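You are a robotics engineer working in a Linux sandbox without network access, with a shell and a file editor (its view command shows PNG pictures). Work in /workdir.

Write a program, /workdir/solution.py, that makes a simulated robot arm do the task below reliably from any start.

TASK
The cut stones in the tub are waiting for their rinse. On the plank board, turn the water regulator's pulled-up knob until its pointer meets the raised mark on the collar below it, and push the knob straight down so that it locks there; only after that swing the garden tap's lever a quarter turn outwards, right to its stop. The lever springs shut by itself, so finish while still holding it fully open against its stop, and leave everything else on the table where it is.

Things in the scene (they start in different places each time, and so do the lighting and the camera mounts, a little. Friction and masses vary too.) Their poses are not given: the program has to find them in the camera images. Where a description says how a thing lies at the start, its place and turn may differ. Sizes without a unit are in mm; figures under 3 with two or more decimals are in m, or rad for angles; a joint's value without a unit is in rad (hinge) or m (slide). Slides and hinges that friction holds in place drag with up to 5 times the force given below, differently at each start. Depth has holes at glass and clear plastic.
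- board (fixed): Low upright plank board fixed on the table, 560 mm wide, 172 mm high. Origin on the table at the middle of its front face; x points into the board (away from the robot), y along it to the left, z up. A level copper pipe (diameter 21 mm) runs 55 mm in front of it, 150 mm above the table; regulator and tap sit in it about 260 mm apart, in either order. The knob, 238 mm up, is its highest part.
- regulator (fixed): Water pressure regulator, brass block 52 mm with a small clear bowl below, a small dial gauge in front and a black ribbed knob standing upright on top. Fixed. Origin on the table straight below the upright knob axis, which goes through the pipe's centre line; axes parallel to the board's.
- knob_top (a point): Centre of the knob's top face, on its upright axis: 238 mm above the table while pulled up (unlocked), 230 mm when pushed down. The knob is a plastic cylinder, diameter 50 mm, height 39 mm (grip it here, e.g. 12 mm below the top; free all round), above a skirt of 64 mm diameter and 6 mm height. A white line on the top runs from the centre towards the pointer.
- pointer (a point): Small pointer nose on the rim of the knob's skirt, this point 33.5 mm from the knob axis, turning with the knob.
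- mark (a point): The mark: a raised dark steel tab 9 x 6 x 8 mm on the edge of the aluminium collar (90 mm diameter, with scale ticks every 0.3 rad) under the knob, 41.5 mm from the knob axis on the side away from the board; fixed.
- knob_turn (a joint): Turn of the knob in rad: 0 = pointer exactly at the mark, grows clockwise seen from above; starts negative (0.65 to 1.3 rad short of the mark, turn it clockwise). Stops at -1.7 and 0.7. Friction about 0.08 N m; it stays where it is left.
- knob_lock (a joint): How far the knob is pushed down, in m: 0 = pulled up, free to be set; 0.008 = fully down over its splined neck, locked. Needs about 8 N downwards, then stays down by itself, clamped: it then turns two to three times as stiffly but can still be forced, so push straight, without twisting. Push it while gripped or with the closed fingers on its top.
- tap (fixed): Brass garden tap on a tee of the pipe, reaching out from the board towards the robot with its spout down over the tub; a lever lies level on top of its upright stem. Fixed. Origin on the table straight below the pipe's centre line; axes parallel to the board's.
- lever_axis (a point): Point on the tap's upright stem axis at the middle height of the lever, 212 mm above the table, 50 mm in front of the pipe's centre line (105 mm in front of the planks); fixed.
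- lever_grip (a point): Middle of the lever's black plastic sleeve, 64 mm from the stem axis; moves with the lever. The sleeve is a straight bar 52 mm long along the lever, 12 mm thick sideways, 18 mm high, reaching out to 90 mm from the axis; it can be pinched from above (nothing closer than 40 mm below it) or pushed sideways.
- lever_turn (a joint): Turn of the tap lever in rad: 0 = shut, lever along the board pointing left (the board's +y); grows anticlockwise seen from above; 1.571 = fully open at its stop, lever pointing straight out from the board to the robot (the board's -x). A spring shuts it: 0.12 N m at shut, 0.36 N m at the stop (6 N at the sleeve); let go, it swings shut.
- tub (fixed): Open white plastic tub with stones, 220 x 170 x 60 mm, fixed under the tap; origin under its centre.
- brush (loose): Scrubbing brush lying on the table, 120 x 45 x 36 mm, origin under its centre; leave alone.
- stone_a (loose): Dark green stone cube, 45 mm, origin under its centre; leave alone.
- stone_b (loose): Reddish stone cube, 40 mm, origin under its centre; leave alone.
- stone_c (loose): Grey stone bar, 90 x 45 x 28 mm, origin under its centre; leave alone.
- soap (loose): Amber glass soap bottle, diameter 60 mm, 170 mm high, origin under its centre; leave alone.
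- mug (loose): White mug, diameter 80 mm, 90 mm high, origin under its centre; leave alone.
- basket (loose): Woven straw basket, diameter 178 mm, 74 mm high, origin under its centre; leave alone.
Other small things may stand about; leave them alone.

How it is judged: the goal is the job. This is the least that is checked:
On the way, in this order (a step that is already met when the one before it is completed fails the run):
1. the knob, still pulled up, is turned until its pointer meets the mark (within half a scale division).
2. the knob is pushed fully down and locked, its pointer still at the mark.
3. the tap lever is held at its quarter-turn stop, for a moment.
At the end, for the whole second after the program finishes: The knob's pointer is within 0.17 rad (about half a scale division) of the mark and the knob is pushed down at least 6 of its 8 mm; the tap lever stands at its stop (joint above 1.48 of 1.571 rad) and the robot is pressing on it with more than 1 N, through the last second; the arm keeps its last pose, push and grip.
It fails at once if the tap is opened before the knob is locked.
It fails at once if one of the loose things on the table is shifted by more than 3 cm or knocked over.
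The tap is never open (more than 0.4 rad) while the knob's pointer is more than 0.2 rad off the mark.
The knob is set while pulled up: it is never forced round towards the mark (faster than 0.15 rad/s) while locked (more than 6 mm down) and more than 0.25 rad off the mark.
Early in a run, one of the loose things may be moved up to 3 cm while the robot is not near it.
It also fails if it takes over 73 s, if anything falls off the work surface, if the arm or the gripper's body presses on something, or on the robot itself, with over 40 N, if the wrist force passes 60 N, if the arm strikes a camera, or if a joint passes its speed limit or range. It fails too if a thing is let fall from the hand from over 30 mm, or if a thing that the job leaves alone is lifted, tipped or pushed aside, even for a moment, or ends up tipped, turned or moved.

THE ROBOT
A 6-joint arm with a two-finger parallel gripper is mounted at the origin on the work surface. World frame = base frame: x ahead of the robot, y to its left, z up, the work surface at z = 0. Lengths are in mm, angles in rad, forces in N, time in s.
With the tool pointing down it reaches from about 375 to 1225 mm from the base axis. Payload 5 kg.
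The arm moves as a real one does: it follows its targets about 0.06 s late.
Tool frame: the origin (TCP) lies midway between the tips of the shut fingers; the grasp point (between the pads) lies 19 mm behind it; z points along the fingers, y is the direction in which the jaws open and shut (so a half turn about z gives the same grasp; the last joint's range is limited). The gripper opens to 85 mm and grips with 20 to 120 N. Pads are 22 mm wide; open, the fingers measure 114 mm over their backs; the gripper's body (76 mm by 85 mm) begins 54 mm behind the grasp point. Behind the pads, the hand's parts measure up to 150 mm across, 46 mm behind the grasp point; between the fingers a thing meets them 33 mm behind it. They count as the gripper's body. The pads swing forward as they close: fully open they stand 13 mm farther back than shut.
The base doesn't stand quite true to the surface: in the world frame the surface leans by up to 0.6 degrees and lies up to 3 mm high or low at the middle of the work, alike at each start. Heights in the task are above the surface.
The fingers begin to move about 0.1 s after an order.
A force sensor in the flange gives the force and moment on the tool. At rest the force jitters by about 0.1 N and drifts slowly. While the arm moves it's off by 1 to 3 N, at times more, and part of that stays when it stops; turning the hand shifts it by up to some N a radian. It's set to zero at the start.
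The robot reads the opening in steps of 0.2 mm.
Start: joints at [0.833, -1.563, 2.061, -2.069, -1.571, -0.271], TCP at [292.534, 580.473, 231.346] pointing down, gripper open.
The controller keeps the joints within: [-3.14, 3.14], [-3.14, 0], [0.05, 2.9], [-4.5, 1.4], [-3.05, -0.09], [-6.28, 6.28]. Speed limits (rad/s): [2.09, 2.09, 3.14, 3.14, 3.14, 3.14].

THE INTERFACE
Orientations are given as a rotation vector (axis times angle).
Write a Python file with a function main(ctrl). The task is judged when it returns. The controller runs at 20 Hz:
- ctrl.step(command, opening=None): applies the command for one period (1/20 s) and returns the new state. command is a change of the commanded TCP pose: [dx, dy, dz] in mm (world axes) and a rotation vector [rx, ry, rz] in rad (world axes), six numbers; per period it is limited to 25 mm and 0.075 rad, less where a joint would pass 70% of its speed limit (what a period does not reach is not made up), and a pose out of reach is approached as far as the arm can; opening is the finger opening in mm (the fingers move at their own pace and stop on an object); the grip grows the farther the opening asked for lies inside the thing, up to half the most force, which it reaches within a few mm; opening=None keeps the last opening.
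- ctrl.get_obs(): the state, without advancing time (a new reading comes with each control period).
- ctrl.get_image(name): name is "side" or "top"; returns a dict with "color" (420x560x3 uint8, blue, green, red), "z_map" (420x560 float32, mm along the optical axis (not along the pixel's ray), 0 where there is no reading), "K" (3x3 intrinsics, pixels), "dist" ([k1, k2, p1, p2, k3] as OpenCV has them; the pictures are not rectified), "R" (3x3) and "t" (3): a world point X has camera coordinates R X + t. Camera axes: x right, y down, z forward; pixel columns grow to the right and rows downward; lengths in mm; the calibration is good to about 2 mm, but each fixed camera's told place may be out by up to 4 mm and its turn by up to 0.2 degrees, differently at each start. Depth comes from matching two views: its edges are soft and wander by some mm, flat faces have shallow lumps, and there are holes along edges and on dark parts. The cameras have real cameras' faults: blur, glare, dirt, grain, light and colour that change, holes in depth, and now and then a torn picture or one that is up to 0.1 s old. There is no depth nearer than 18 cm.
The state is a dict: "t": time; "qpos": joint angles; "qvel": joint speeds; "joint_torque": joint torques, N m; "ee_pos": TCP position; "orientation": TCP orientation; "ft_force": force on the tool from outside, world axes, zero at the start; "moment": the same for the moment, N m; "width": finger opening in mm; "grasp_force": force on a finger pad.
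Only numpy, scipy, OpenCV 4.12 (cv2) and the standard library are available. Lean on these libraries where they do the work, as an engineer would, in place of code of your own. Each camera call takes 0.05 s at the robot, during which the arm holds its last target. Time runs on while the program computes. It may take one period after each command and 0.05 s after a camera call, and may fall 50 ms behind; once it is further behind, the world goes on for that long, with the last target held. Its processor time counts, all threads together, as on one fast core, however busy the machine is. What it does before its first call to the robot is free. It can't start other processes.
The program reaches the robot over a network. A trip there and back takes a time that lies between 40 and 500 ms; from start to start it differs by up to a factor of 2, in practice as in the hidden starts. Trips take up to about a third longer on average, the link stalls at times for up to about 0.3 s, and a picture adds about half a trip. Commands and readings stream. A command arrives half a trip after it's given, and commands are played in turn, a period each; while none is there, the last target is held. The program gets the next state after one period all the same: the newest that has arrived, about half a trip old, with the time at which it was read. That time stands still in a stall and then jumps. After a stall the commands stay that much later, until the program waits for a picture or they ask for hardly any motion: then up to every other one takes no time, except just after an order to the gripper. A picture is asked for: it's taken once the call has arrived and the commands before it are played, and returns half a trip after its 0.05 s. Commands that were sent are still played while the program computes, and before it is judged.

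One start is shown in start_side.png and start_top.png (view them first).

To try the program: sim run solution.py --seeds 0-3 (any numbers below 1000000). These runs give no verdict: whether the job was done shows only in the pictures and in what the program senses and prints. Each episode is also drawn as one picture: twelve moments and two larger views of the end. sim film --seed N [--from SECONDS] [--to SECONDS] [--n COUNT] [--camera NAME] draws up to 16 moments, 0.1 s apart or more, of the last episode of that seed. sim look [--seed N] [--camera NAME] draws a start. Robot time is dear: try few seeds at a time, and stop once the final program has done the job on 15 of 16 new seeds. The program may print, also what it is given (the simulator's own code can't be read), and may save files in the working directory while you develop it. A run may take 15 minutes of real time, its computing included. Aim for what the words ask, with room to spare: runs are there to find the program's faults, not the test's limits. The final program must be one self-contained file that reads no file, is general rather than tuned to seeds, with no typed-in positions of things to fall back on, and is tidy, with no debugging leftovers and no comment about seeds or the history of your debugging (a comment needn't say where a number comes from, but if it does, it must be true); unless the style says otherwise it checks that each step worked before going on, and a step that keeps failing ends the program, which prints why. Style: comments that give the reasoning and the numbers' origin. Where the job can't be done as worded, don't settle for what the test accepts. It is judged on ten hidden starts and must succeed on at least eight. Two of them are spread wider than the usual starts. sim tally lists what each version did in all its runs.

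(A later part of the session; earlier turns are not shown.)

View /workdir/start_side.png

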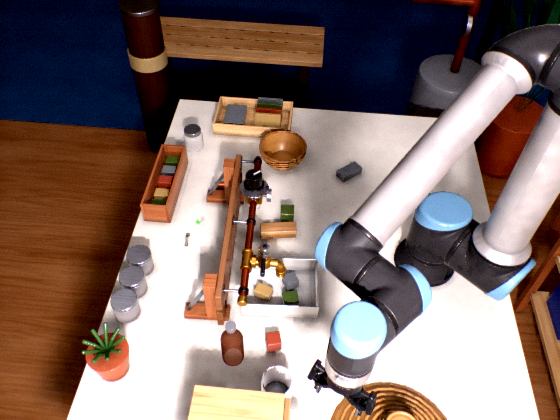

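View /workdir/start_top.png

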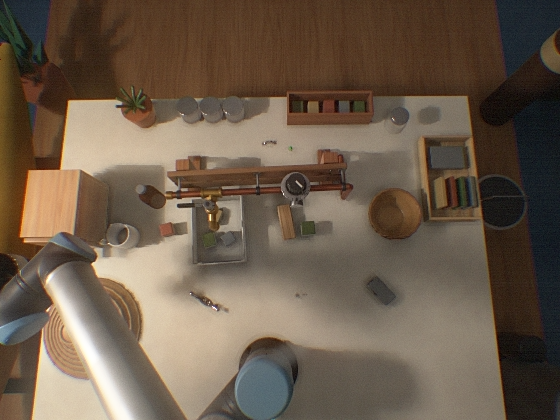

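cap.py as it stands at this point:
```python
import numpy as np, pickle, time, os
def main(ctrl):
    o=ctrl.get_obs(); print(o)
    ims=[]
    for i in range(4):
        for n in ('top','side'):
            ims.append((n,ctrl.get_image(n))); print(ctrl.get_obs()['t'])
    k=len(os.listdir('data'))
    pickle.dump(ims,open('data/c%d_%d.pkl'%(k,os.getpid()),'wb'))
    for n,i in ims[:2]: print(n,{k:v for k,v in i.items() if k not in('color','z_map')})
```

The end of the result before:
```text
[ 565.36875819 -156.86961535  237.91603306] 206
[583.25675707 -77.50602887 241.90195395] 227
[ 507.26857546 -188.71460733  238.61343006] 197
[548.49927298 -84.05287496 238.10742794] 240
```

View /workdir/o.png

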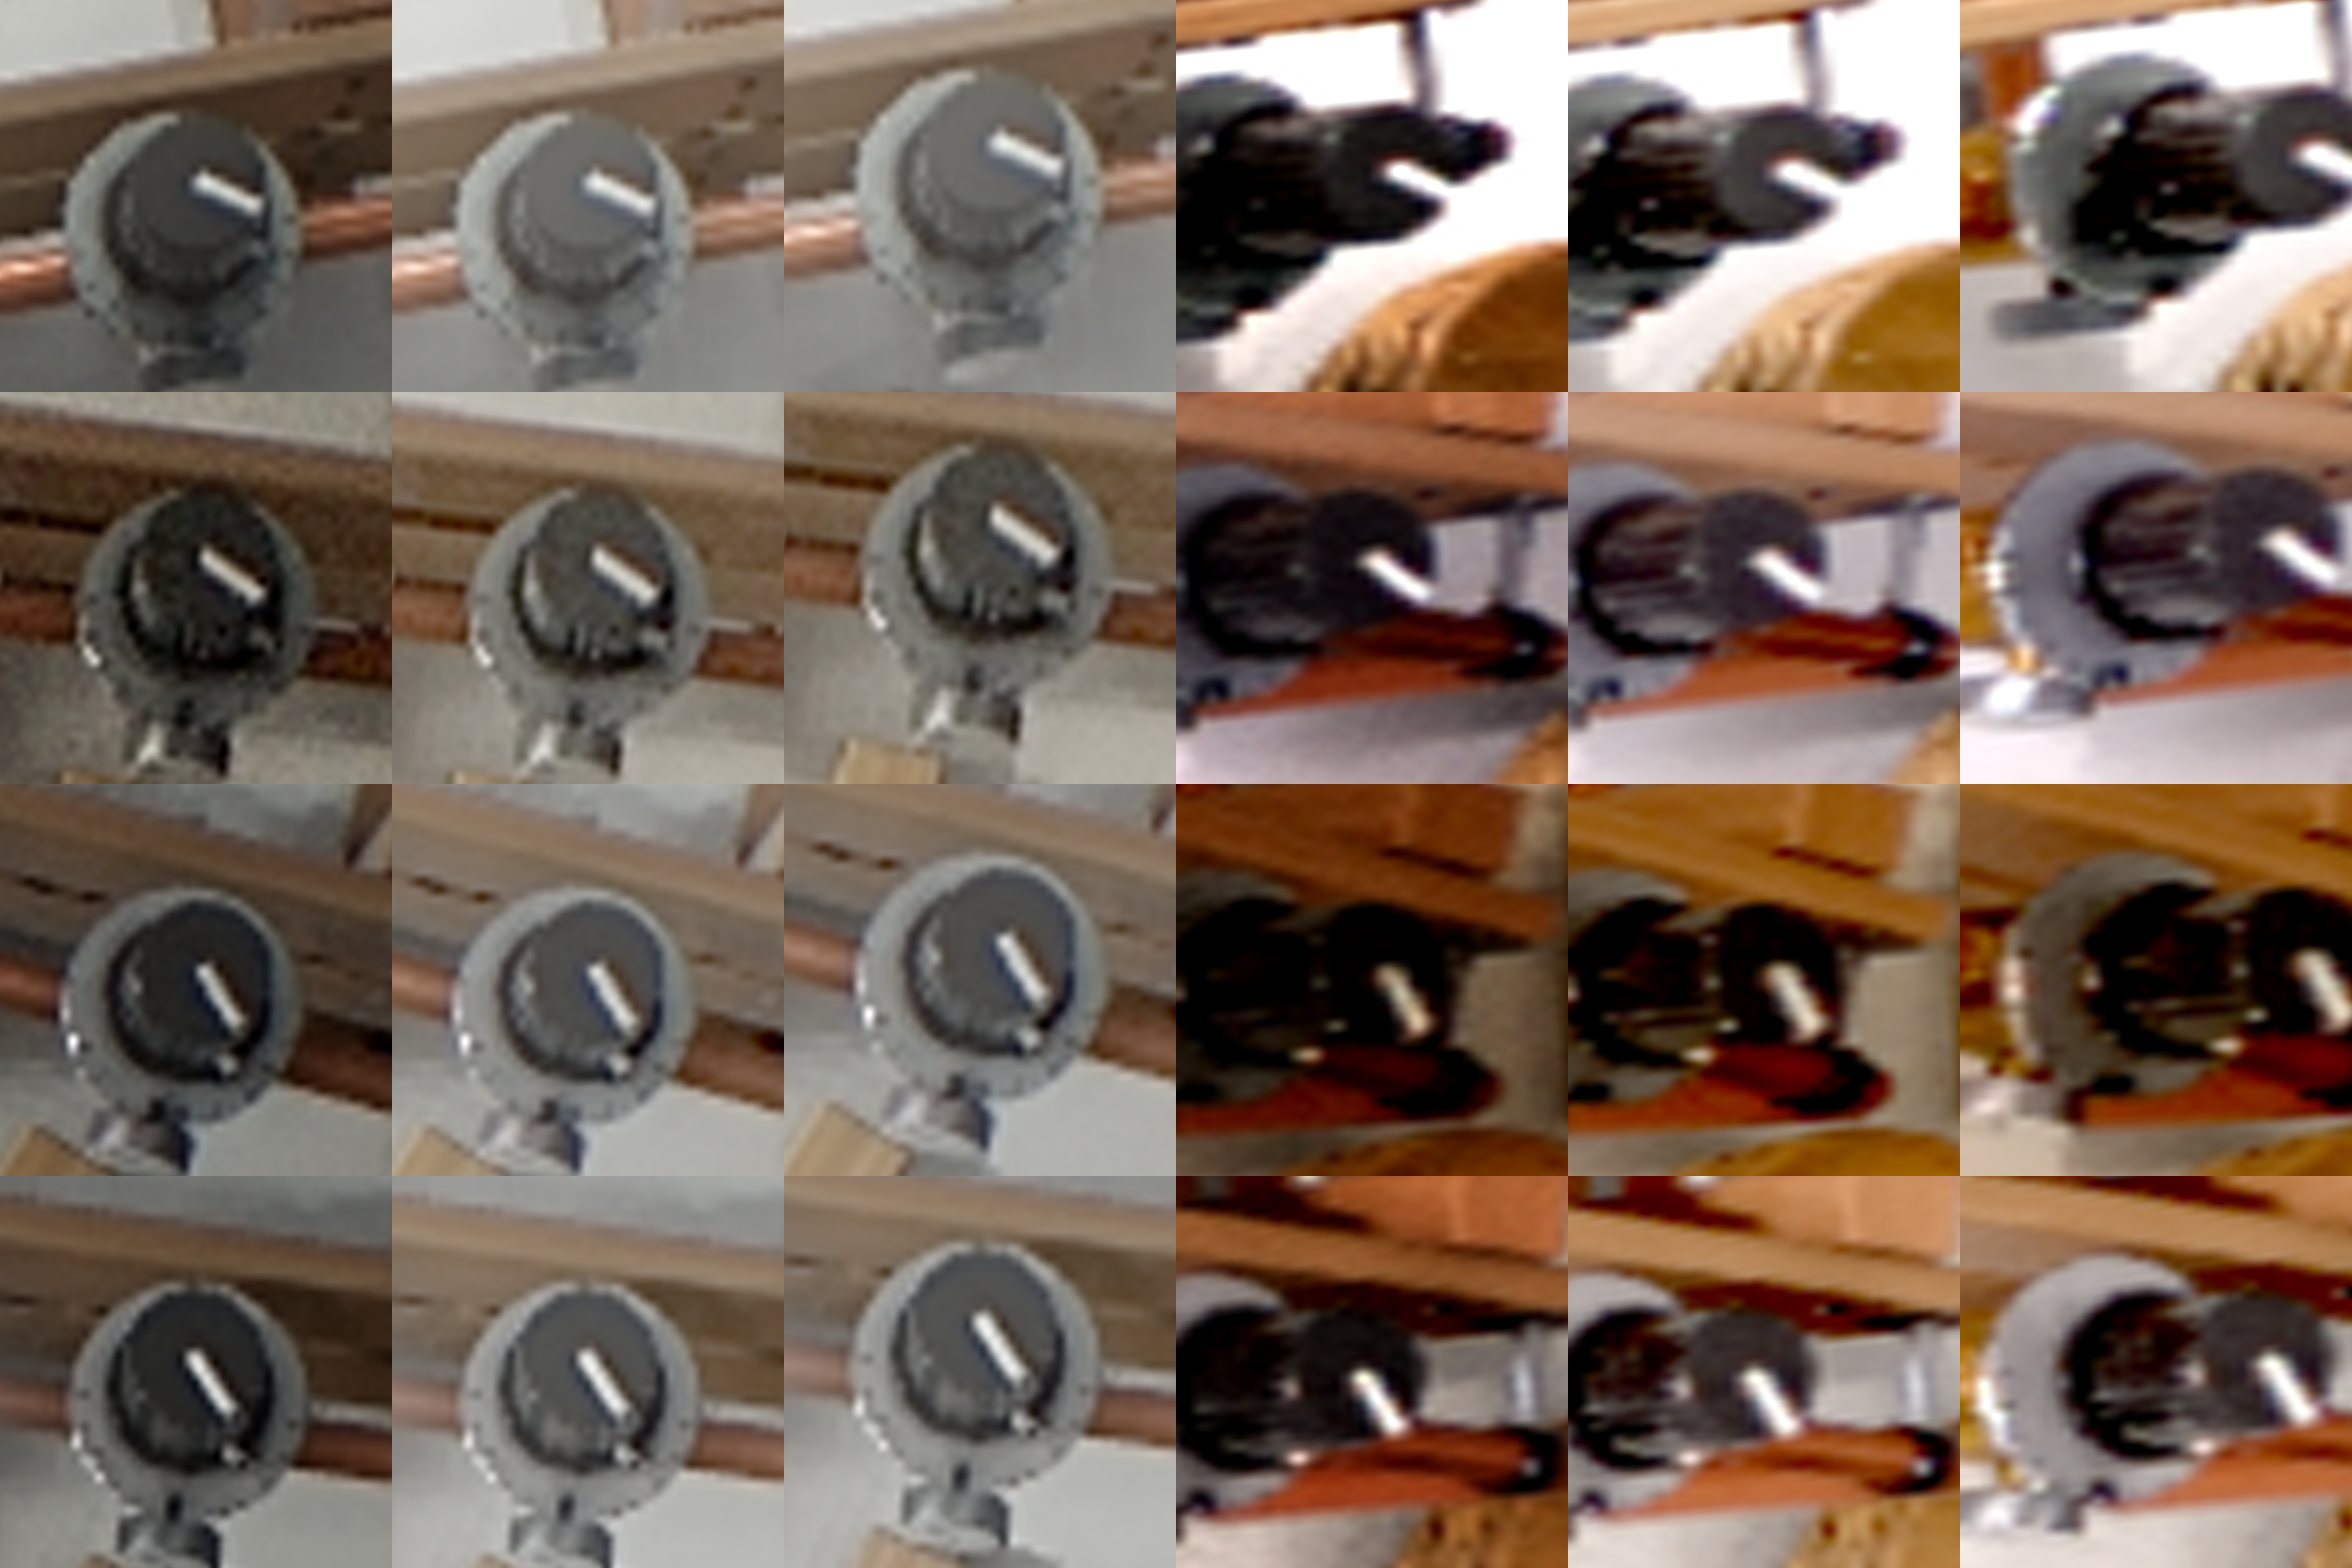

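```bash
cd /workdir; sed -i '/print/d' cap.py; cat > cap.py <<'E'
import numpy as np, pickle, os
def main(ctrl):
    ims=[]
    for i in range(3):
        for n in ('top','side'):
            ims.append((n,ctrl.get_image(n)))
    f='data/d%d.pkl'%os.getpid()
    pickle.dump(ims,open(f,'wb')); print(f,ctrl.get_obs()['t'])
E
sim run cap.py --seeds 4-11 | grep -v peaks; cat > v3.py <<'E'
import numpy as np,cv2,pickle,glob
exec(open('v1.py').read().split('rows=[]')[0])
T=[]
for f in sorted(glob.glob('data/*.pkl')):
    ims=pickle.load(open(f,'rb')); T.append(ims[0][1]['color'][60:340,40:520])
cv2.imwrite('o.png',np.vstack([np.hstack(T[i:i+3]) for i in range(0,12,3)]))
E
python3 v3.py
```

View /workdir/o.png

```text
seed 4: ran (2.67 s)
  printed:
    data/d2606.pkl 1.3083
seed 5: ran (2.65 s)
  printed:
    data/d2607.pkl 1.2917
seed 6: ran (2.43 s)
  printed:
    data/d2608.pkl 1.0833
seed 7: ran (2.58 s)
  printed:
    data/d2610.pkl 1.2333
seed 8: ran (2.78 s)
  printed:
    data/d3897.pkl 1.4167
seed 9: ran (2.62 s)
  printed:
    data/d3900.pkl 1.2583
seed 10: ran (2.34 s)
  printed:
    data/d3903.pkl 1.0
seed 11: ran (2.55 s)
  printed:
    data/d3906.pkl 1.2
8 run
```

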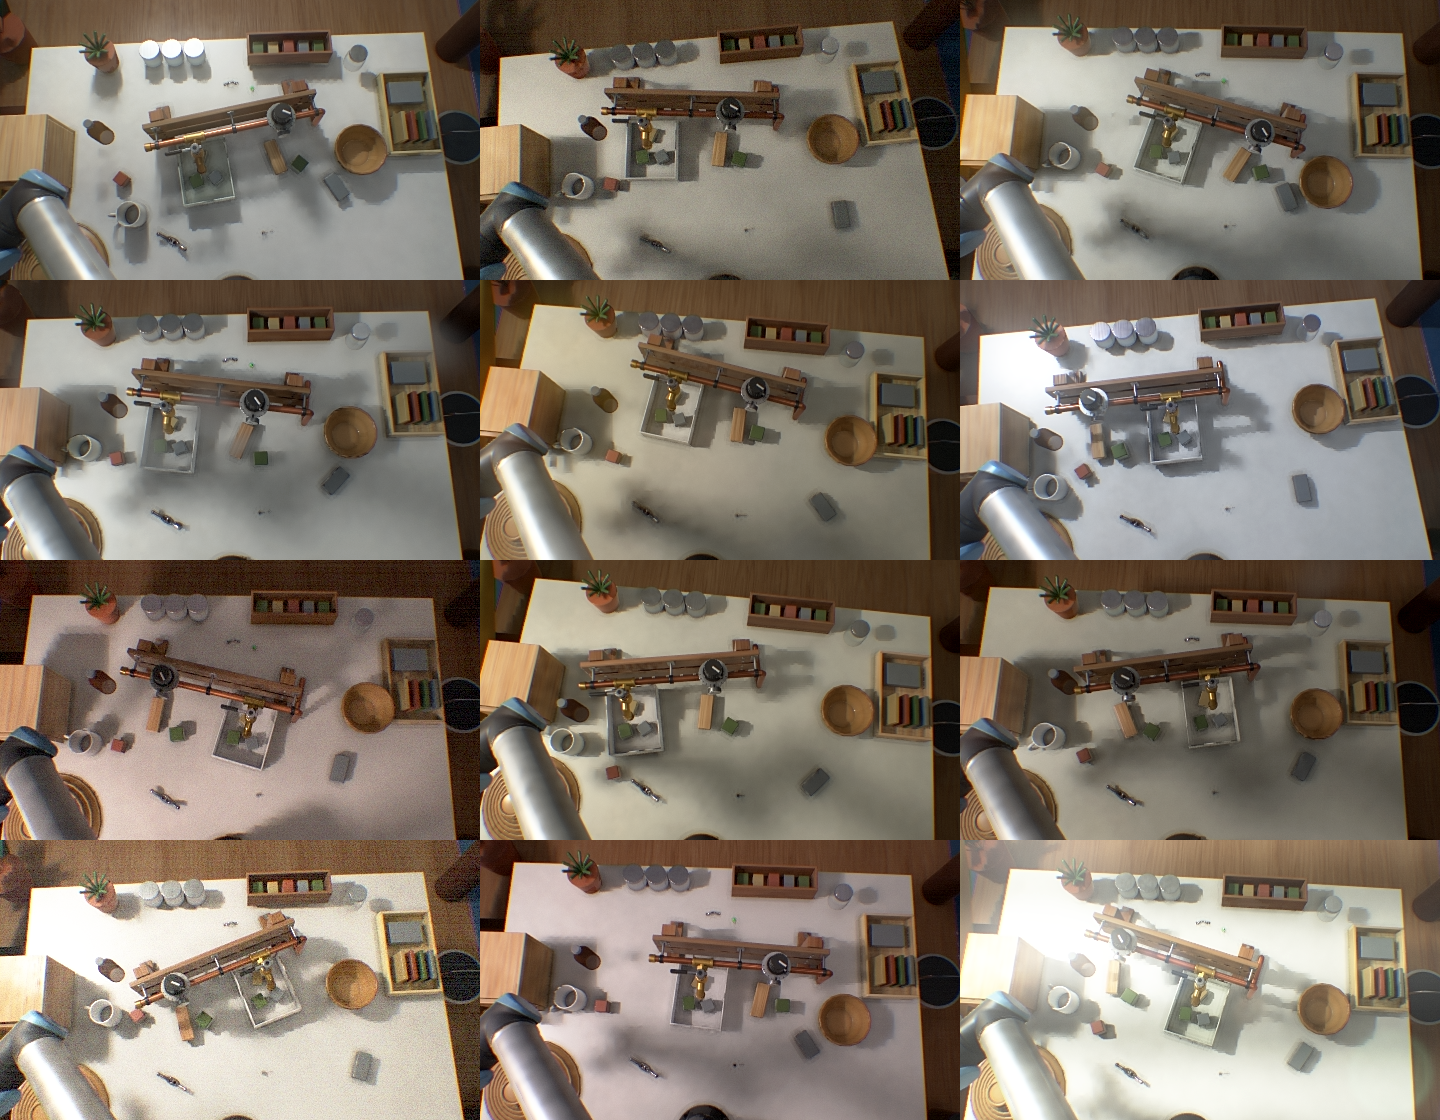

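```bash
cd /workdir; cat > per.py <<'E'
import cv2
import numpy as np
from scipy import ndimage, optimize, special
from scipy.spatial.transform import Rotation

KNOB_TOP=238.;KNOB_RADIUS=25.;PIPE_TO_PLANKS=55.;STEM_TO_PIPE=50.

class Failure(Exception):
    """A step did not work; the message says why."""

def unit(angle):
    return np.array([np.cos(angle), np.sin(angle)])

def wrap(angle):
    return (angle + np.pi) % (2 * np.pi) - np.pi

class View:
    """Several pictures of one fixed camera, merged by medians (which drops grain and a torn frame)."""

    def __init__(self, frames):
        first = frames[0]
        self.K, self.dist, self.R, self.t = (np.asarray(first[k], float) for k in ("K", "dist", "R", "t"))
        self.frames = frames
        self.eye = -self.R.T @ self.t

    def rays(self, pixels):
        """World directions through the pixels, scaled to unit depth along the optical axis."""
        flat = cv2.undistortPoints(pixels.reshape(-1, 1, 2).astype(np.float32), self.K, self.dist).reshape(-1, 2)
        return np.column_stack([flat, np.ones(len(flat))]) @ self.R

    def cloud(self):
        """World points of the pixels that have depth in most frames."""
        stack = np.sort([f["z_map"] for f in self.frames], axis=0)
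        depth = stack[len(stack) // 2]
        rows, cols = np.nonzero(depth > 0)
        return self.eye + self.rays(np.column_stack([cols, rows])) * depth[rows, cols, None]

    def patch(self, centre, radius):
        """Pixels that see a level disc round centre: their offsets on it (mm) and their whiteness."""
        pixel = cv2.projectPoints(centre[None], cv2.Rodrigues(self.R)[0], self.t, self.K, self.dist)[0].ravel()
        half = int(1.3 * radius * self.K[0, 0] / (self.R @ centre + self.t)[2]) + 2
        height, width = self.frames[0]["z_map"].shape
        u, v = np.round(pixel).astype(int)
        rows, cols = (g.ravel() for g in np.mgrid[max(v - half, 0):min(v + half + 1, height),
                                                  max(u - half, 0):min(u + half + 1, width)])
        rays = self.rays(np.column_stack([cols, rows]))
        offsets = (self.eye + rays * ((centre[2] - self.eye[2]) / rays[:, 2:]) - centre)[:, :2]
        grey = np.median([f["color"][rows, cols].mean(axis=1) for f in self.frames], axis=0)
        inside = np.linalg.norm(offsets, axis=1) < radius
        return offsets[inside], grey[inside]

def level(cloud):
    """Fit the table's plane; returns the points as (x, y, height above it) and the plane's z(x, y)."""
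    near = cloud[(np.abs(cloud[:, 2]) < 25) & (np.linalg.norm(cloud[:, :2], axis=1) < 900) & (cloud[:, 0] > 200)][::7]
    design = np.column_stack([near[:, :2], np.ones(len(near))])
    keep = np.ones(len(near), bool)
    for band in (10, 5, 4, 4):
        plane = np.linalg.lstsq(design[keep], near[keep, 2], rcond=None)[0]
        keep = np.abs(design @ plane - near[:, 2]) < band
    points = cloud.copy()
    points[:, 2] -= cloud[:, :2] @ plane[:2] + plane[2]
    return points, plane

def board_frame(points, origin, heading):
    d = points[:, :2] - origin
    return d @ unit(heading), d @ unit(heading + np.pi / 2)

def find_knob(points):
    from scipy.spatial import cKDTree
    h = points[:, 2]
    tops = points[(np.abs(h - KNOB_TOP) < 11)]
    rails = points[(h > 145) & (h < 180)]
    cells = np.floor(tops[:, :2] / 8).astype(int); cells -= cells.min(axis=0)
    grid = np.zeros(cells.max(axis=0) + 1, bool); grid[tuple(cells.T)] = True
    labels, count = ndimage.label(grid, np.ones((3, 3)))
    labels = labels[tuple(cells.T)]
    best = (0, None, None)
    for k in range(1, count + 1):
        blob = tops[labels == k]
        if len(blob) < 30 or np.ptp(blob[:, :2], axis=0).max() > 80 or np.ptp(blob[:, :2], axis=0).min() < 30:
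            continue
        centre = blob[:, :2].mean(axis=0)
        near = rails[np.linalg.norm(rails[:, :2] - centre, axis=1) < 480]
        for heading in np.arange(-1.2, 1.2, 0.02):
            x, y = board_frame(near, centre, heading)
            score = min(len(np.unique(y[np.abs(x - at) < 9] // 10)) for at in (0, PIPE_TO_PLANKS + 9))
            score += 1e-4*np.sum(np.abs(x)<9)
            if score > best[0]:
                best = (score, centre, heading, np.median(blob[:,2]), len(blob))
    return best
E
cat > t1.py <<'E'
from per import *
import pickle,glob,time
import matplotlib
E
cat > t1.py <<'E'
from per import *
import pickle,glob,time
T=[]
for f in sorted(glob.glob('data/*.pkl')):
    ims=pickle.load(open(f,'rb'));row=[]
    for n in ('top','side'):
        t=time.time()
        V=View([i for k,i in ims if k==n][:3]);P,pl=level(V.cloud());b=find_knob(P)
        print(f,n,np.round(pl*[1e3,1e3,1],1),round(pl@[550,0,1],1),b,round(time.time()-t,2))
        if n=='top':c,hd=b[1],b[2]
        x,y=board_frame(P,c,hd);m=(x>-150)&(x<110)&(abs(y)<450)&(P[:,2]>100)&(P[:,2]<260)
        if np.median(y[m])<0: y=y+330
        im=np.zeros((260,560,3),np.uint8)
        col=cv2.applyColorMap(np.clip((P[m,2]-100)/150*255,0,255).astype(np.uint8)[:,None],cv2.COLORMAP_TURBO)[:,0]
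        for i in np.argsort(P[m,2]): cv2.circle(im,(int(440-y[m][i]),int(110-x[m][i])),1,col[i].tolist(),-1)
        row.append(im)
    T.append(np.hstack(row))
cv2.imwrite('o.png',np.vstack([np.hstack(T[i:i+2]) for i in range(0,12,2)]))
E
python3 t1.py
```

View /workdir/o.png

```text
data/c0_882.pkl top [-3.3  7.8  6.6] 4.8 (np.float64(51.0642), array([ 566.27418046, -157.57688483]), np.float64(0.16000000000000125), np.float64(234.80275772000408), 191) 0.06
data/c0_882.pkl side [-2.5  3.2  4.9] 3.5 (np.float64(45.0553), array([ 573.71511619, -155.38579405]), np.float64(0.18000000000000127), np.float64(233.03205350070726), 96) 0.05
data/c1_884.pkl top [1.3 5.1 9. ] 9.7 (np.float64(53.0473), array([588.33362114, -80.96074079]), np.float64(-0.09999999999999898), np.float64(235.711985325581), 175) 0.05
data/c1_884.pkl side [-0.4  5.8  2.2] 2.0 (np.float64(51.0466), array([589.48818394, -65.23327086]), np.float64(-0.119999999999999), np.float64(234.9510500032141), 120) 0.05
data/c2_881.pkl top [-1.5  3.   3.6] 2.8 (np.float64(52.0672), array([ 507.7740858 , -190.15300764]), np.float64(-0.2599999999999991), np.float64(236.55190101457737), 197) 0.05
data/c2_881.pkl side [-5.3  1.9  7.5] 4.6 (np.float64(49.0513), array([ 510.07284607, -183.64232523]), np.float64(-0.2599999999999991), np.float64(237.12791261885812), 129) 0.05
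data/c3_880.pkl top [-1.7  6.3  1.3] 0.4 (np.float64(53.0526), array([549.80035407, -83.24728404]), np.float64(-0.119999999999999), np.float64(237.9714493893299), 239) 0.05
data/c3_880.pkl side [-7.6  6.8 -1.1] -5.3 (np.float64(52.0544), array([547.01760074, -75.60889195]), np.float64(-0.119999999999999), np.float64(234.03841348368056), 130) 0.05
data/d2606.pkl top [-1.9  6.8 -3.3] -4.4 (np.float64(52.0637), array([ 608.14250938, -114.14107223]), np.float64(-0.17999999999999905), np.float64(236.79798327992768), 185) 0.05
data/d2606.pkl side [-2.8  5.3  3.4] 1.8 (np.float64(49.0593), array([ 606.0556448 , -112.54387359]), np.float64(-0.17999999999999905), np.float64(233.75887852976797), 113) 0.06
data/d2607.pkl top [-3.3  6.   1.3] -0.6 (np.float64(53.0576), array([581.64253619, 276.64316201]), np.float64(1.1102230246251565e-15), np.float64(236.47260968447029), 191) 0.05
data/d2607.pkl side [-1.   8.   4.5] 4.0 (np.float64(51.0693), array([586.04874787, 289.90505272]), np.float64(0.020000000000001128), np.float64(236.80194069232283), 226) 0.06
data/d2608.pkl top [-1.8  4.  -0.1] -1.0 (np.float64(52.0715), array([572.49844283, 190.30690219]), np.float64(-0.21999999999999909), np.float64(237.55568940533152), 198) 0.05
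data/d2608.pkl side [1.7 4.7 3.6] 4.5 (np.float64(51.0621), array([575.14271751, 204.73405698]), np.float64(-0.21999999999999909), np.float64(236.3305548531038), 221) 0.05
data/d2610.pkl top [0.6 5.2 3.1] 3.5 (np.float64(52.0694), array([578.67035002,  18.27090557]), np.float64(0.18000000000000127), np.float64(237.2347391062442), 197) 0.05
data/d2610.pkl side [-4.8  7.   0.3] -2.4 (np.float64(46.0694), array([582.99499925,  25.82473786]), np.float64(0.2000000000000013), np.float64(235.24926471160785), 163) 0.05
data/d3897.pkl top [-2.2  3.3  1.2] -0.1 (np.float64(54.0747), array([550.16917753, 180.19622349]), np.float64(0.18000000000000127), np.float64(238.00516256865689), 214) 0.05
data/d3897.pkl side [-3.2  2.9  8.9] 7.2 (np.float64(48.0546), array([549.46585359, 189.46082706]), np.float64(0.16000000000000125), np.float64(234.46192127121813), 211) 0.05
data/d3900.pkl top [-0.8  4.6  3.7] 3.3 (np.float64(51.0677), array([497.66916747, 161.5351546 ]), np.float64(0.36000000000000143), np.float64(236.45000491739367), 204) 0.05
data/d3900.pkl side [-4.2  7.3 -3.7] -6.0 (np.float64(50.0506), array([498.27689159, 172.75499086]), np.float64(0.3400000000000014), np.float64(236.38589983168245), 163) 0.06
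data/d3903.pkl top [-2.8  7.   0. ] -1.5 (np.float64(52.0667), array([ 530.62007913, -209.69133344]), np.float64(-0.05999999999999894), np.float64(237.22199465732234), 190) 0.05
data/d3903.pkl side [-4.7  5.4 -1.7] -4.3 (np.float64(47.0453), array([ 530.83412335, -198.31433657]), np.float64(-0.05999999999999894), np.float64(234.03358347498005), 114) 0.06
data/d3906.pkl top [-4.4  3.8  5.7] 3.3 (np.float64(52.067), array([606.52221502, 232.22969168]), np.float64(-0.2599999999999991), np.float64(235.06029793644055), 194) 0.05
data/d3906.pkl side [-2.8  6.3  6.8] 5.3 (np.float64(51.0523), array([612.24323681, 245.68667338]), np.float64(-0.2599999999999991), np.float64(233.21716712970047), 156) 0.06
```

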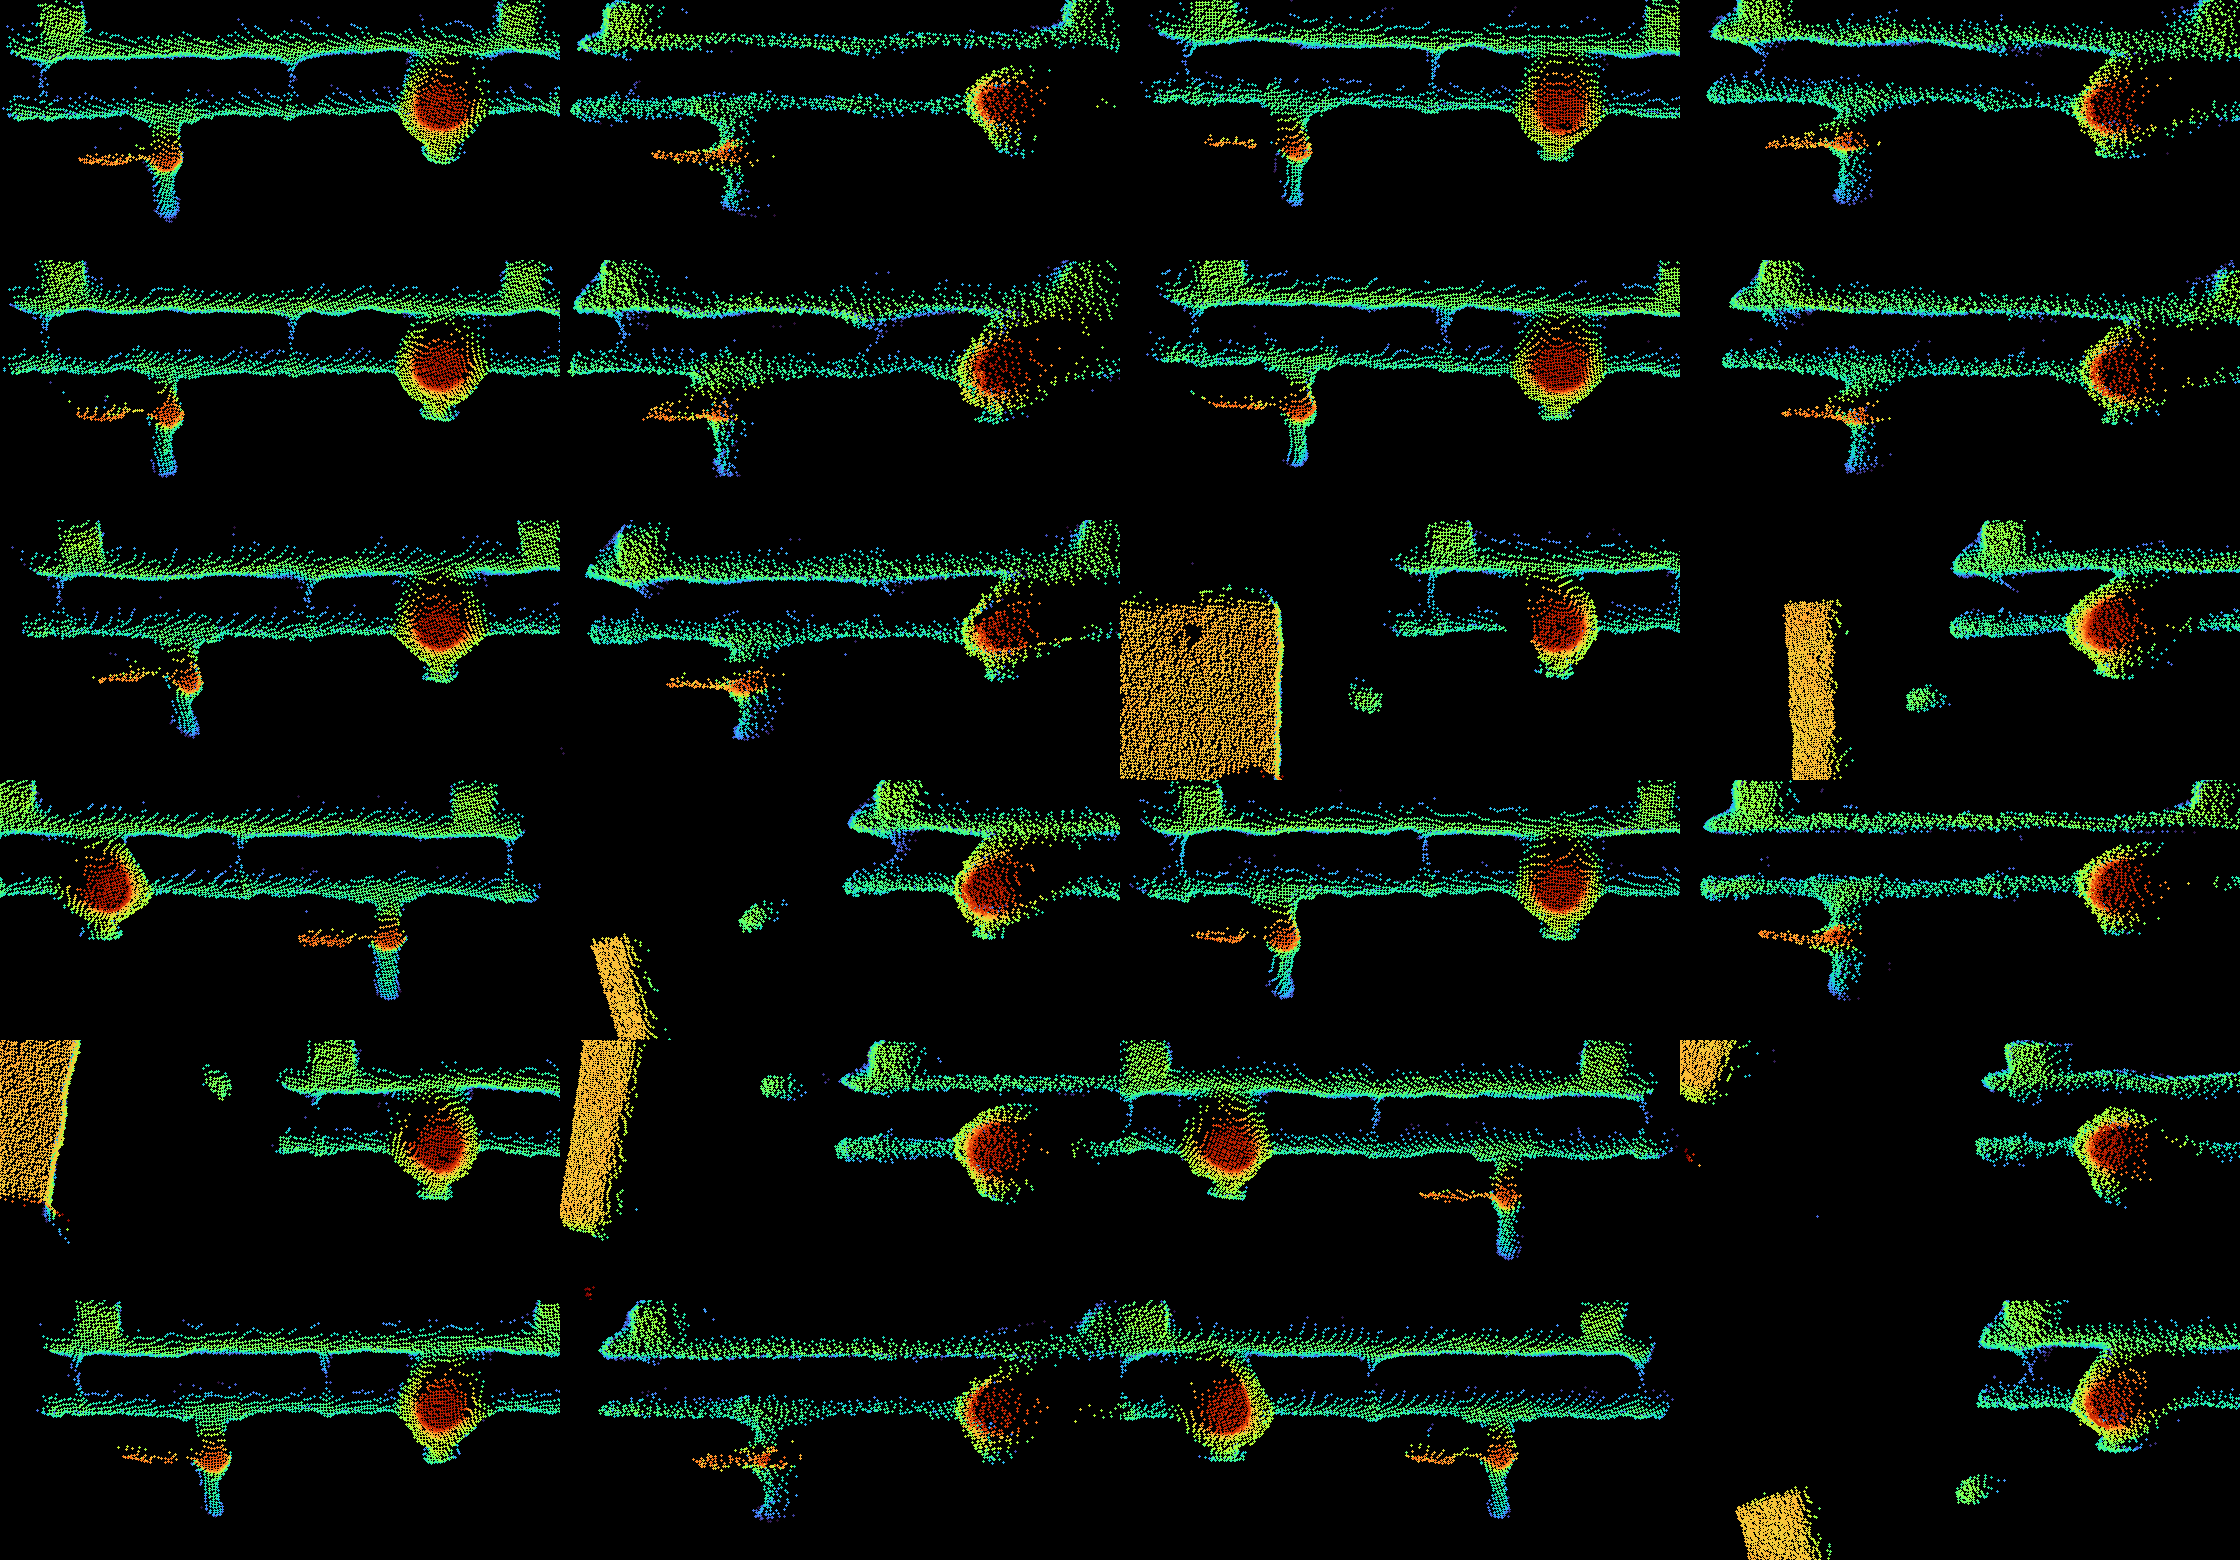

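```bash
cd /workdir; cat >> per.py <<'E'

def refine_heading(points, centre, heading):
    """Common slope of the pipe and of the board's top edge; also the pipe's offset from centre."""
    h = points[:, 2]
    for _ in range(2):
        x, y = board_frame(points, centre, heading)
        free = (np.abs(y) > 60) & (np.abs(y) < 480)
        pipe = free & (np.abs(x) < 16) & (h > 148) & (h < 168)
        edge = free & (np.abs(x - PIPE_TO_PLANKS - 9) < 14) & (h > 160) & (h < 180)
        both = pipe | edge
        design = np.column_stack([y[both], pipe[both], edge[both]])
        fit = optimize.least_squares(lambda p: design @ p - x[both], [0, 0, 64], jac=lambda p: design, loss="soft_l1", f_scale=5).x
        heading -= np.arctan(fit[0])
    return heading, fit[1], fit[2]

def find_tap(points, centre, heading):
    x, y = board_frame(points, centre, heading)
    h = points[:, 2]
    body = (x < -25) & (x > -105) & (h > 125) & (h < 230) & (np.abs(y) > 150) & (np.abs(y) < 380)
    spout = body & (x < -68) & (h < 185)
    lever = body & (np.abs(x + STEM_TO_PIPE) < 14) & (h > 195)
    cands = np.r_[-370:-160:2, 160:370:2]
    score = [min(np.sum(np.abs(y[spout] - c) < 13), np.sum(np.abs(y[lever] - c - 38) < 52)) + .1*np.sum(np.abs(y[spout] - c) < 13) for c in cands]
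    c = cands[np.argmax(score)]
    for _ in range(3):
        c = y[spout][np.abs(y[spout] - c) < 20].mean()
    hub = lever & (np.abs(y - c) < 18)
    sl = lever & (y-c>30)&(y-c<105)
    return c, y[hub].mean(), x[hub].mean(), x[sl].mean(), np.percentile(y[sl]-c,98), max(score)

def bar(offsets, x, y, angle, blur, length=23.0, width=4.0):
    along = (offsets - (x, y)) @ unit(angle)
    across = (offsets - (x, y)) @ unit(angle + np.pi / 2)
    step = lambda s: special.ndtr(s / blur)
    return (step(along) - step(along - length)) * (step(across + width / 2) - step(across - width / 2))

def read_line(view, centre, angles):
    offsets, grey = view.patch(centre, 38)
    shifts = np.mgrid[-12:13:2, -12:13:2].reshape(2, -1).T
    rel = offsets[None] - shifts[:, None]
    mask = np.linalg.norm(rel, axis=2) < 22
    n = mask.sum(axis=1)
    g = (grey - ((mask * grey).sum(axis=1) / n)[:, None]) * mask
    gn = np.linalg.norm(g, axis=1) + 1e-6
    best = (-1,)
    idx=np.nonzero(mask)
    for a in angles:
        m = np.zeros(mask.shape); m[idx]=bar(rel[idx], 0, 0, a, 2.0)
        m = (m - (m.sum(axis=1) / n)[:, None]) * mask
        s = (m * g).sum(axis=1) / np.linalg.norm(m, axis=1) / gn
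        k = np.argmax(s)
        if s[k] > best[0]: best = (s[k], *shifts[k], a)
    p = np.array([*best[1:], 2.0])
    for _ in range(2):
        on = np.linalg.norm(offsets - p[:2], axis=1) < 22
        o, gg = offsets[on], grey[on]
        def res(p):
            A = np.column_stack([bar(o, *p), np.ones(len(o)), o])
            return A @ np.linalg.lstsq(A, gg, rcond=None)[0] - gg
        r = optimize.least_squares(res, p, x_scale=[1,1,.05,.5], bounds=([-20,-20,-20,.7],[20,20,20,5]))
        p = r.x
    q = 1 - np.var(r.fun) / np.var(gg)
    sd = np.sqrt(np.linalg.pinv(r.jac.T @ r.jac)[2, 2] * np.var(r.fun))
    return p, q, sd, best[0]
E
cat > t2.py <<'E'
from per import *
import pickle,glob,time
np.set_printoptions(precision=2,suppress=True,linewidth=200)
for f in sorted(glob.glob('data/*.pkl')):
    ims=pickle.load(open(f,'rb'));row=[]
    for n in ('top','side'):
        V=View([i for k,i in ims if k==n][:3]);P,pl=level(V.cloud());b=find_knob(P)
        hd,o1,o2=refine_heading(P,b[1],b[2])
        c=np.r_[b[1],238+pl@[*b[1],1]]
        t=time.time()
        p,q,sd,s=read_line(V,c,np.arange(0,2*np.pi,.12))
        t=time.time()-t
        k=c[:2]+p[:2]
        print(f[5:10],n[:3],'hd %.3f'%hd,np.array([o1,o2]),'k',k,p[:2],'ang %.3f q %.2f sd %.3f s %.2f bl %.1f'%(wrap(p[2]-hd-np.pi),q,sd,s,p[3]),np.array(find_tap(P,k,hd)),'%.2f'%t)
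E
python3 t2.py
```

```text
c0_88 top hd 0.175 [ 1.37 64.79] k [ 570.41 -156.47] [4.13 1.1 ] ang 0.971 q 0.97 sd 0.006 s 0.97 bl 1.7 [273.92 273.1  -51.2  -49.43  85.87 101.2 ] 0.13
c0_88 sid hd 0.172 [-0.82 65.2 ] k [ 575.31 -159.54] [ 1.6  -4.15] ang 0.999 q 0.97 sd 0.013 s 0.95 bl 2.8 [273.24 277.61 -47.24 -50.9   76.74  89.1 ] 0.08
c1_88 top hd -0.132 [ 0.53 64.97] k [591.88 -79.19] [3.55 1.77] ang 1.077 q 0.96 sd 0.008 s 0.97 bl 1.8 [260.5  258.49 -51.92 -47.18  88.58  79.2 ] 0.13
c1_88 sid hd -0.126 [ 4.6  68.02] k [594.02 -74.97] [ 4.53 -9.74] ang 1.086 q 0.98 sd 0.010 s 0.96 bl 2.5 [264.81 267.87 -46.05 -47.1   77.93  86.9 ] 0.09
c2_88 top hd -0.263 [ 1.   64.45] k [ 511.75 -190.18] [ 3.97 -0.03] ang 0.797 q 0.97 sd 0.005 s 0.96 bl 1.5 [272.6  269.78 -50.25 -50.53  87.84  85.8 ] 0.13
c2_88 sid hd -0.264 [-1.26 62.65] k [ 510.34 -189.15] [ 0.26 -5.51] ang 0.791 q 0.98 sd 0.009 s 0.97 bl 2.6 [275.63 280.2  -48.89 -49.05  74.95  85.8 ] 0.08
c3_88 top hd -0.144 [ 2.03 66.03] k [555.24 -82.27] [5.44 0.98] ang 0.711 q 0.98 sd 0.005 s 0.96 bl 1.5 [257.09 255.27 -51.83 -48.23  91.73  94.6 ] 0.14
c3_88 sid hd -0.141 [-0.05 65.08] k [548.76 -85.75] [  1.75 -10.14] ang 0.717 q 0.98 sd 0.010 s 0.97 bl 2.6 [264.03 266.78 -51.5  -49.11  74.79  92.4 ] 0.09
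d2606 top hd -0.171 [ 0.26 63.69] k [ 611.53 -113.93] [3.39 0.21] ang 1.179 q 0.98 sd 0.006 s 0.97 bl 1.6 [253.11 249.7  -52.92 -48.44  86.33  86.9 ] 0.12
d2606 sid hd -0.172 [-1.14 62.7 ] k [ 608.66 -114.04] [ 2.61 -1.5 ] ang 1.171 q 0.98 sd 0.007 s 0.98 bl 2.1 [255.69 258.13 -54.18 -52.18  76.88  92.4 ] 0.09
d2607 top hd 0.012 [ 3.5  66.25] k [587.9 281.1] [6.26 4.46] ang 0.985 q 0.97 sd 0.006 s 0.92 bl 1.5 [278.22 286.14 -50.61 -49.58 100.62 127.6 ] 0.13
d2607 sid hd 0.014 [-0.32 63.33] k [587.28 287.59] [ 1.23 -2.31] ang 0.990 q 0.89 sd 0.020 s 0.90 bl 3.0 [-232.48 -231.08  -47.23  -50.79   72.6    80.3 ] 0.14
d2608 top hd -0.230 [ 0.9  64.45] k [576.58 193.19] [4.08 2.88] ang 0.705 q 0.94 sd 0.009 s 0.94 bl 1.6 [-282.22 -283.16  -50.36  -51.48   88.39   96.8 ] 0.13
d2608 sid hd -0.239 [ 2.26 66.38] k [576.82 196.79] [ 1.68 -7.94] ang 0.722 q 0.98 sd 0.006 s 0.98 bl 2.4 [-276.9  -273.12  -48.65  -48.33   69.35   58.3 ] 0.13
d2610 top hd 0.181 [-0.23 63.99] k [581.52  20.38] [2.85 2.11] ang 0.818 q 0.97 sd 0.006 s 0.97 bl 1.7 [274.03 271.81 -52.72 -50.15  87.51 102.3 ] 0.13
d2610 sid hd 0.188 [-0.9 65.5] k [583.52  20.43] [ 0.52 -5.39] ang 0.798 q 0.97 sd 0.010 s 0.95 bl 2.6 [280.11 284.46 -48.   -49.04  78.68 119.9 ] 0.10
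d3897 top hd 0.174 [ 1.42 65.4 ] k [554.58 185.57] [4.41 5.37] ang 0.965 q 0.98 sd 0.005 s 0.96 bl 1.7 [-256.17 -255.36  -52.81  -52.24   83.33   92.4 ] 0.13
d3897 sid hd 0.171 [-0.12 65.75] k [551.17 186.47] [ 1.7  -2.99] ang 0.972 q 0.98 sd 0.006 s 0.98 bl 2.3 [-260.66 -254.71  -52.06  -48.65   67.95   55.  ] 0.12
d3900 top hd 0.351 [ 1.66 64.51] k [500.51 165.13] [2.85 3.6 ] ang 0.809 q 0.93 sd 0.010 s 0.93 bl 1.8 [-278.95 -277.48  -49.1   -48.14   83.75   84.7 ] 0.13
d3900 sid hd 0.355 [-1.65 65.28] k [497.49 168.23] [-0.78 -4.52] ang 0.808 q 0.94 sd 0.012 s 0.95 bl 2.2 [-272.1  -273.92  -48.27  -51.74   62.94   40.7 ] 0.12
d3903 top hd -0.055 [ 1.12 64.93] k [ 534.52 -208.41] [3.9  1.29] ang 1.011 q 0.98 sd 0.006 s 0.96 bl 1.7 [225.97 225.11 -53.2  -50.66  88.02  80.3 ] 0.13
d3903 sid hd -0.054 [ 0.21 63.55] k [ 532.43 -205.03] [ 1.59 -6.71] ang 1.024 q 0.98 sd 0.009 s 0.97 bl 2.3 [224.79 228.35 -49.31 -51.01  74.24  75.9 ] 0.08
d3906 top hd -0.264 [-1.33 63.76] k [609.64 235.51] [3.11 3.28] ang 0.855 q 0.96 sd 0.007 s 0.94 bl 1.7 [-273.89 -275.06  -49.04  -50.29   88.33   75.9 ] 0.12
d3906 sid hd -0.268 [ 4.81 67.86] k [617.02 237.67] [ 4.78 -8.01] ang 0.850 q 0.95 sd 0.013 s 0.94 bl 2.9 [-269.28 -267.52  -46.96  -44.77   74.99   52.8 ] 0.13
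```

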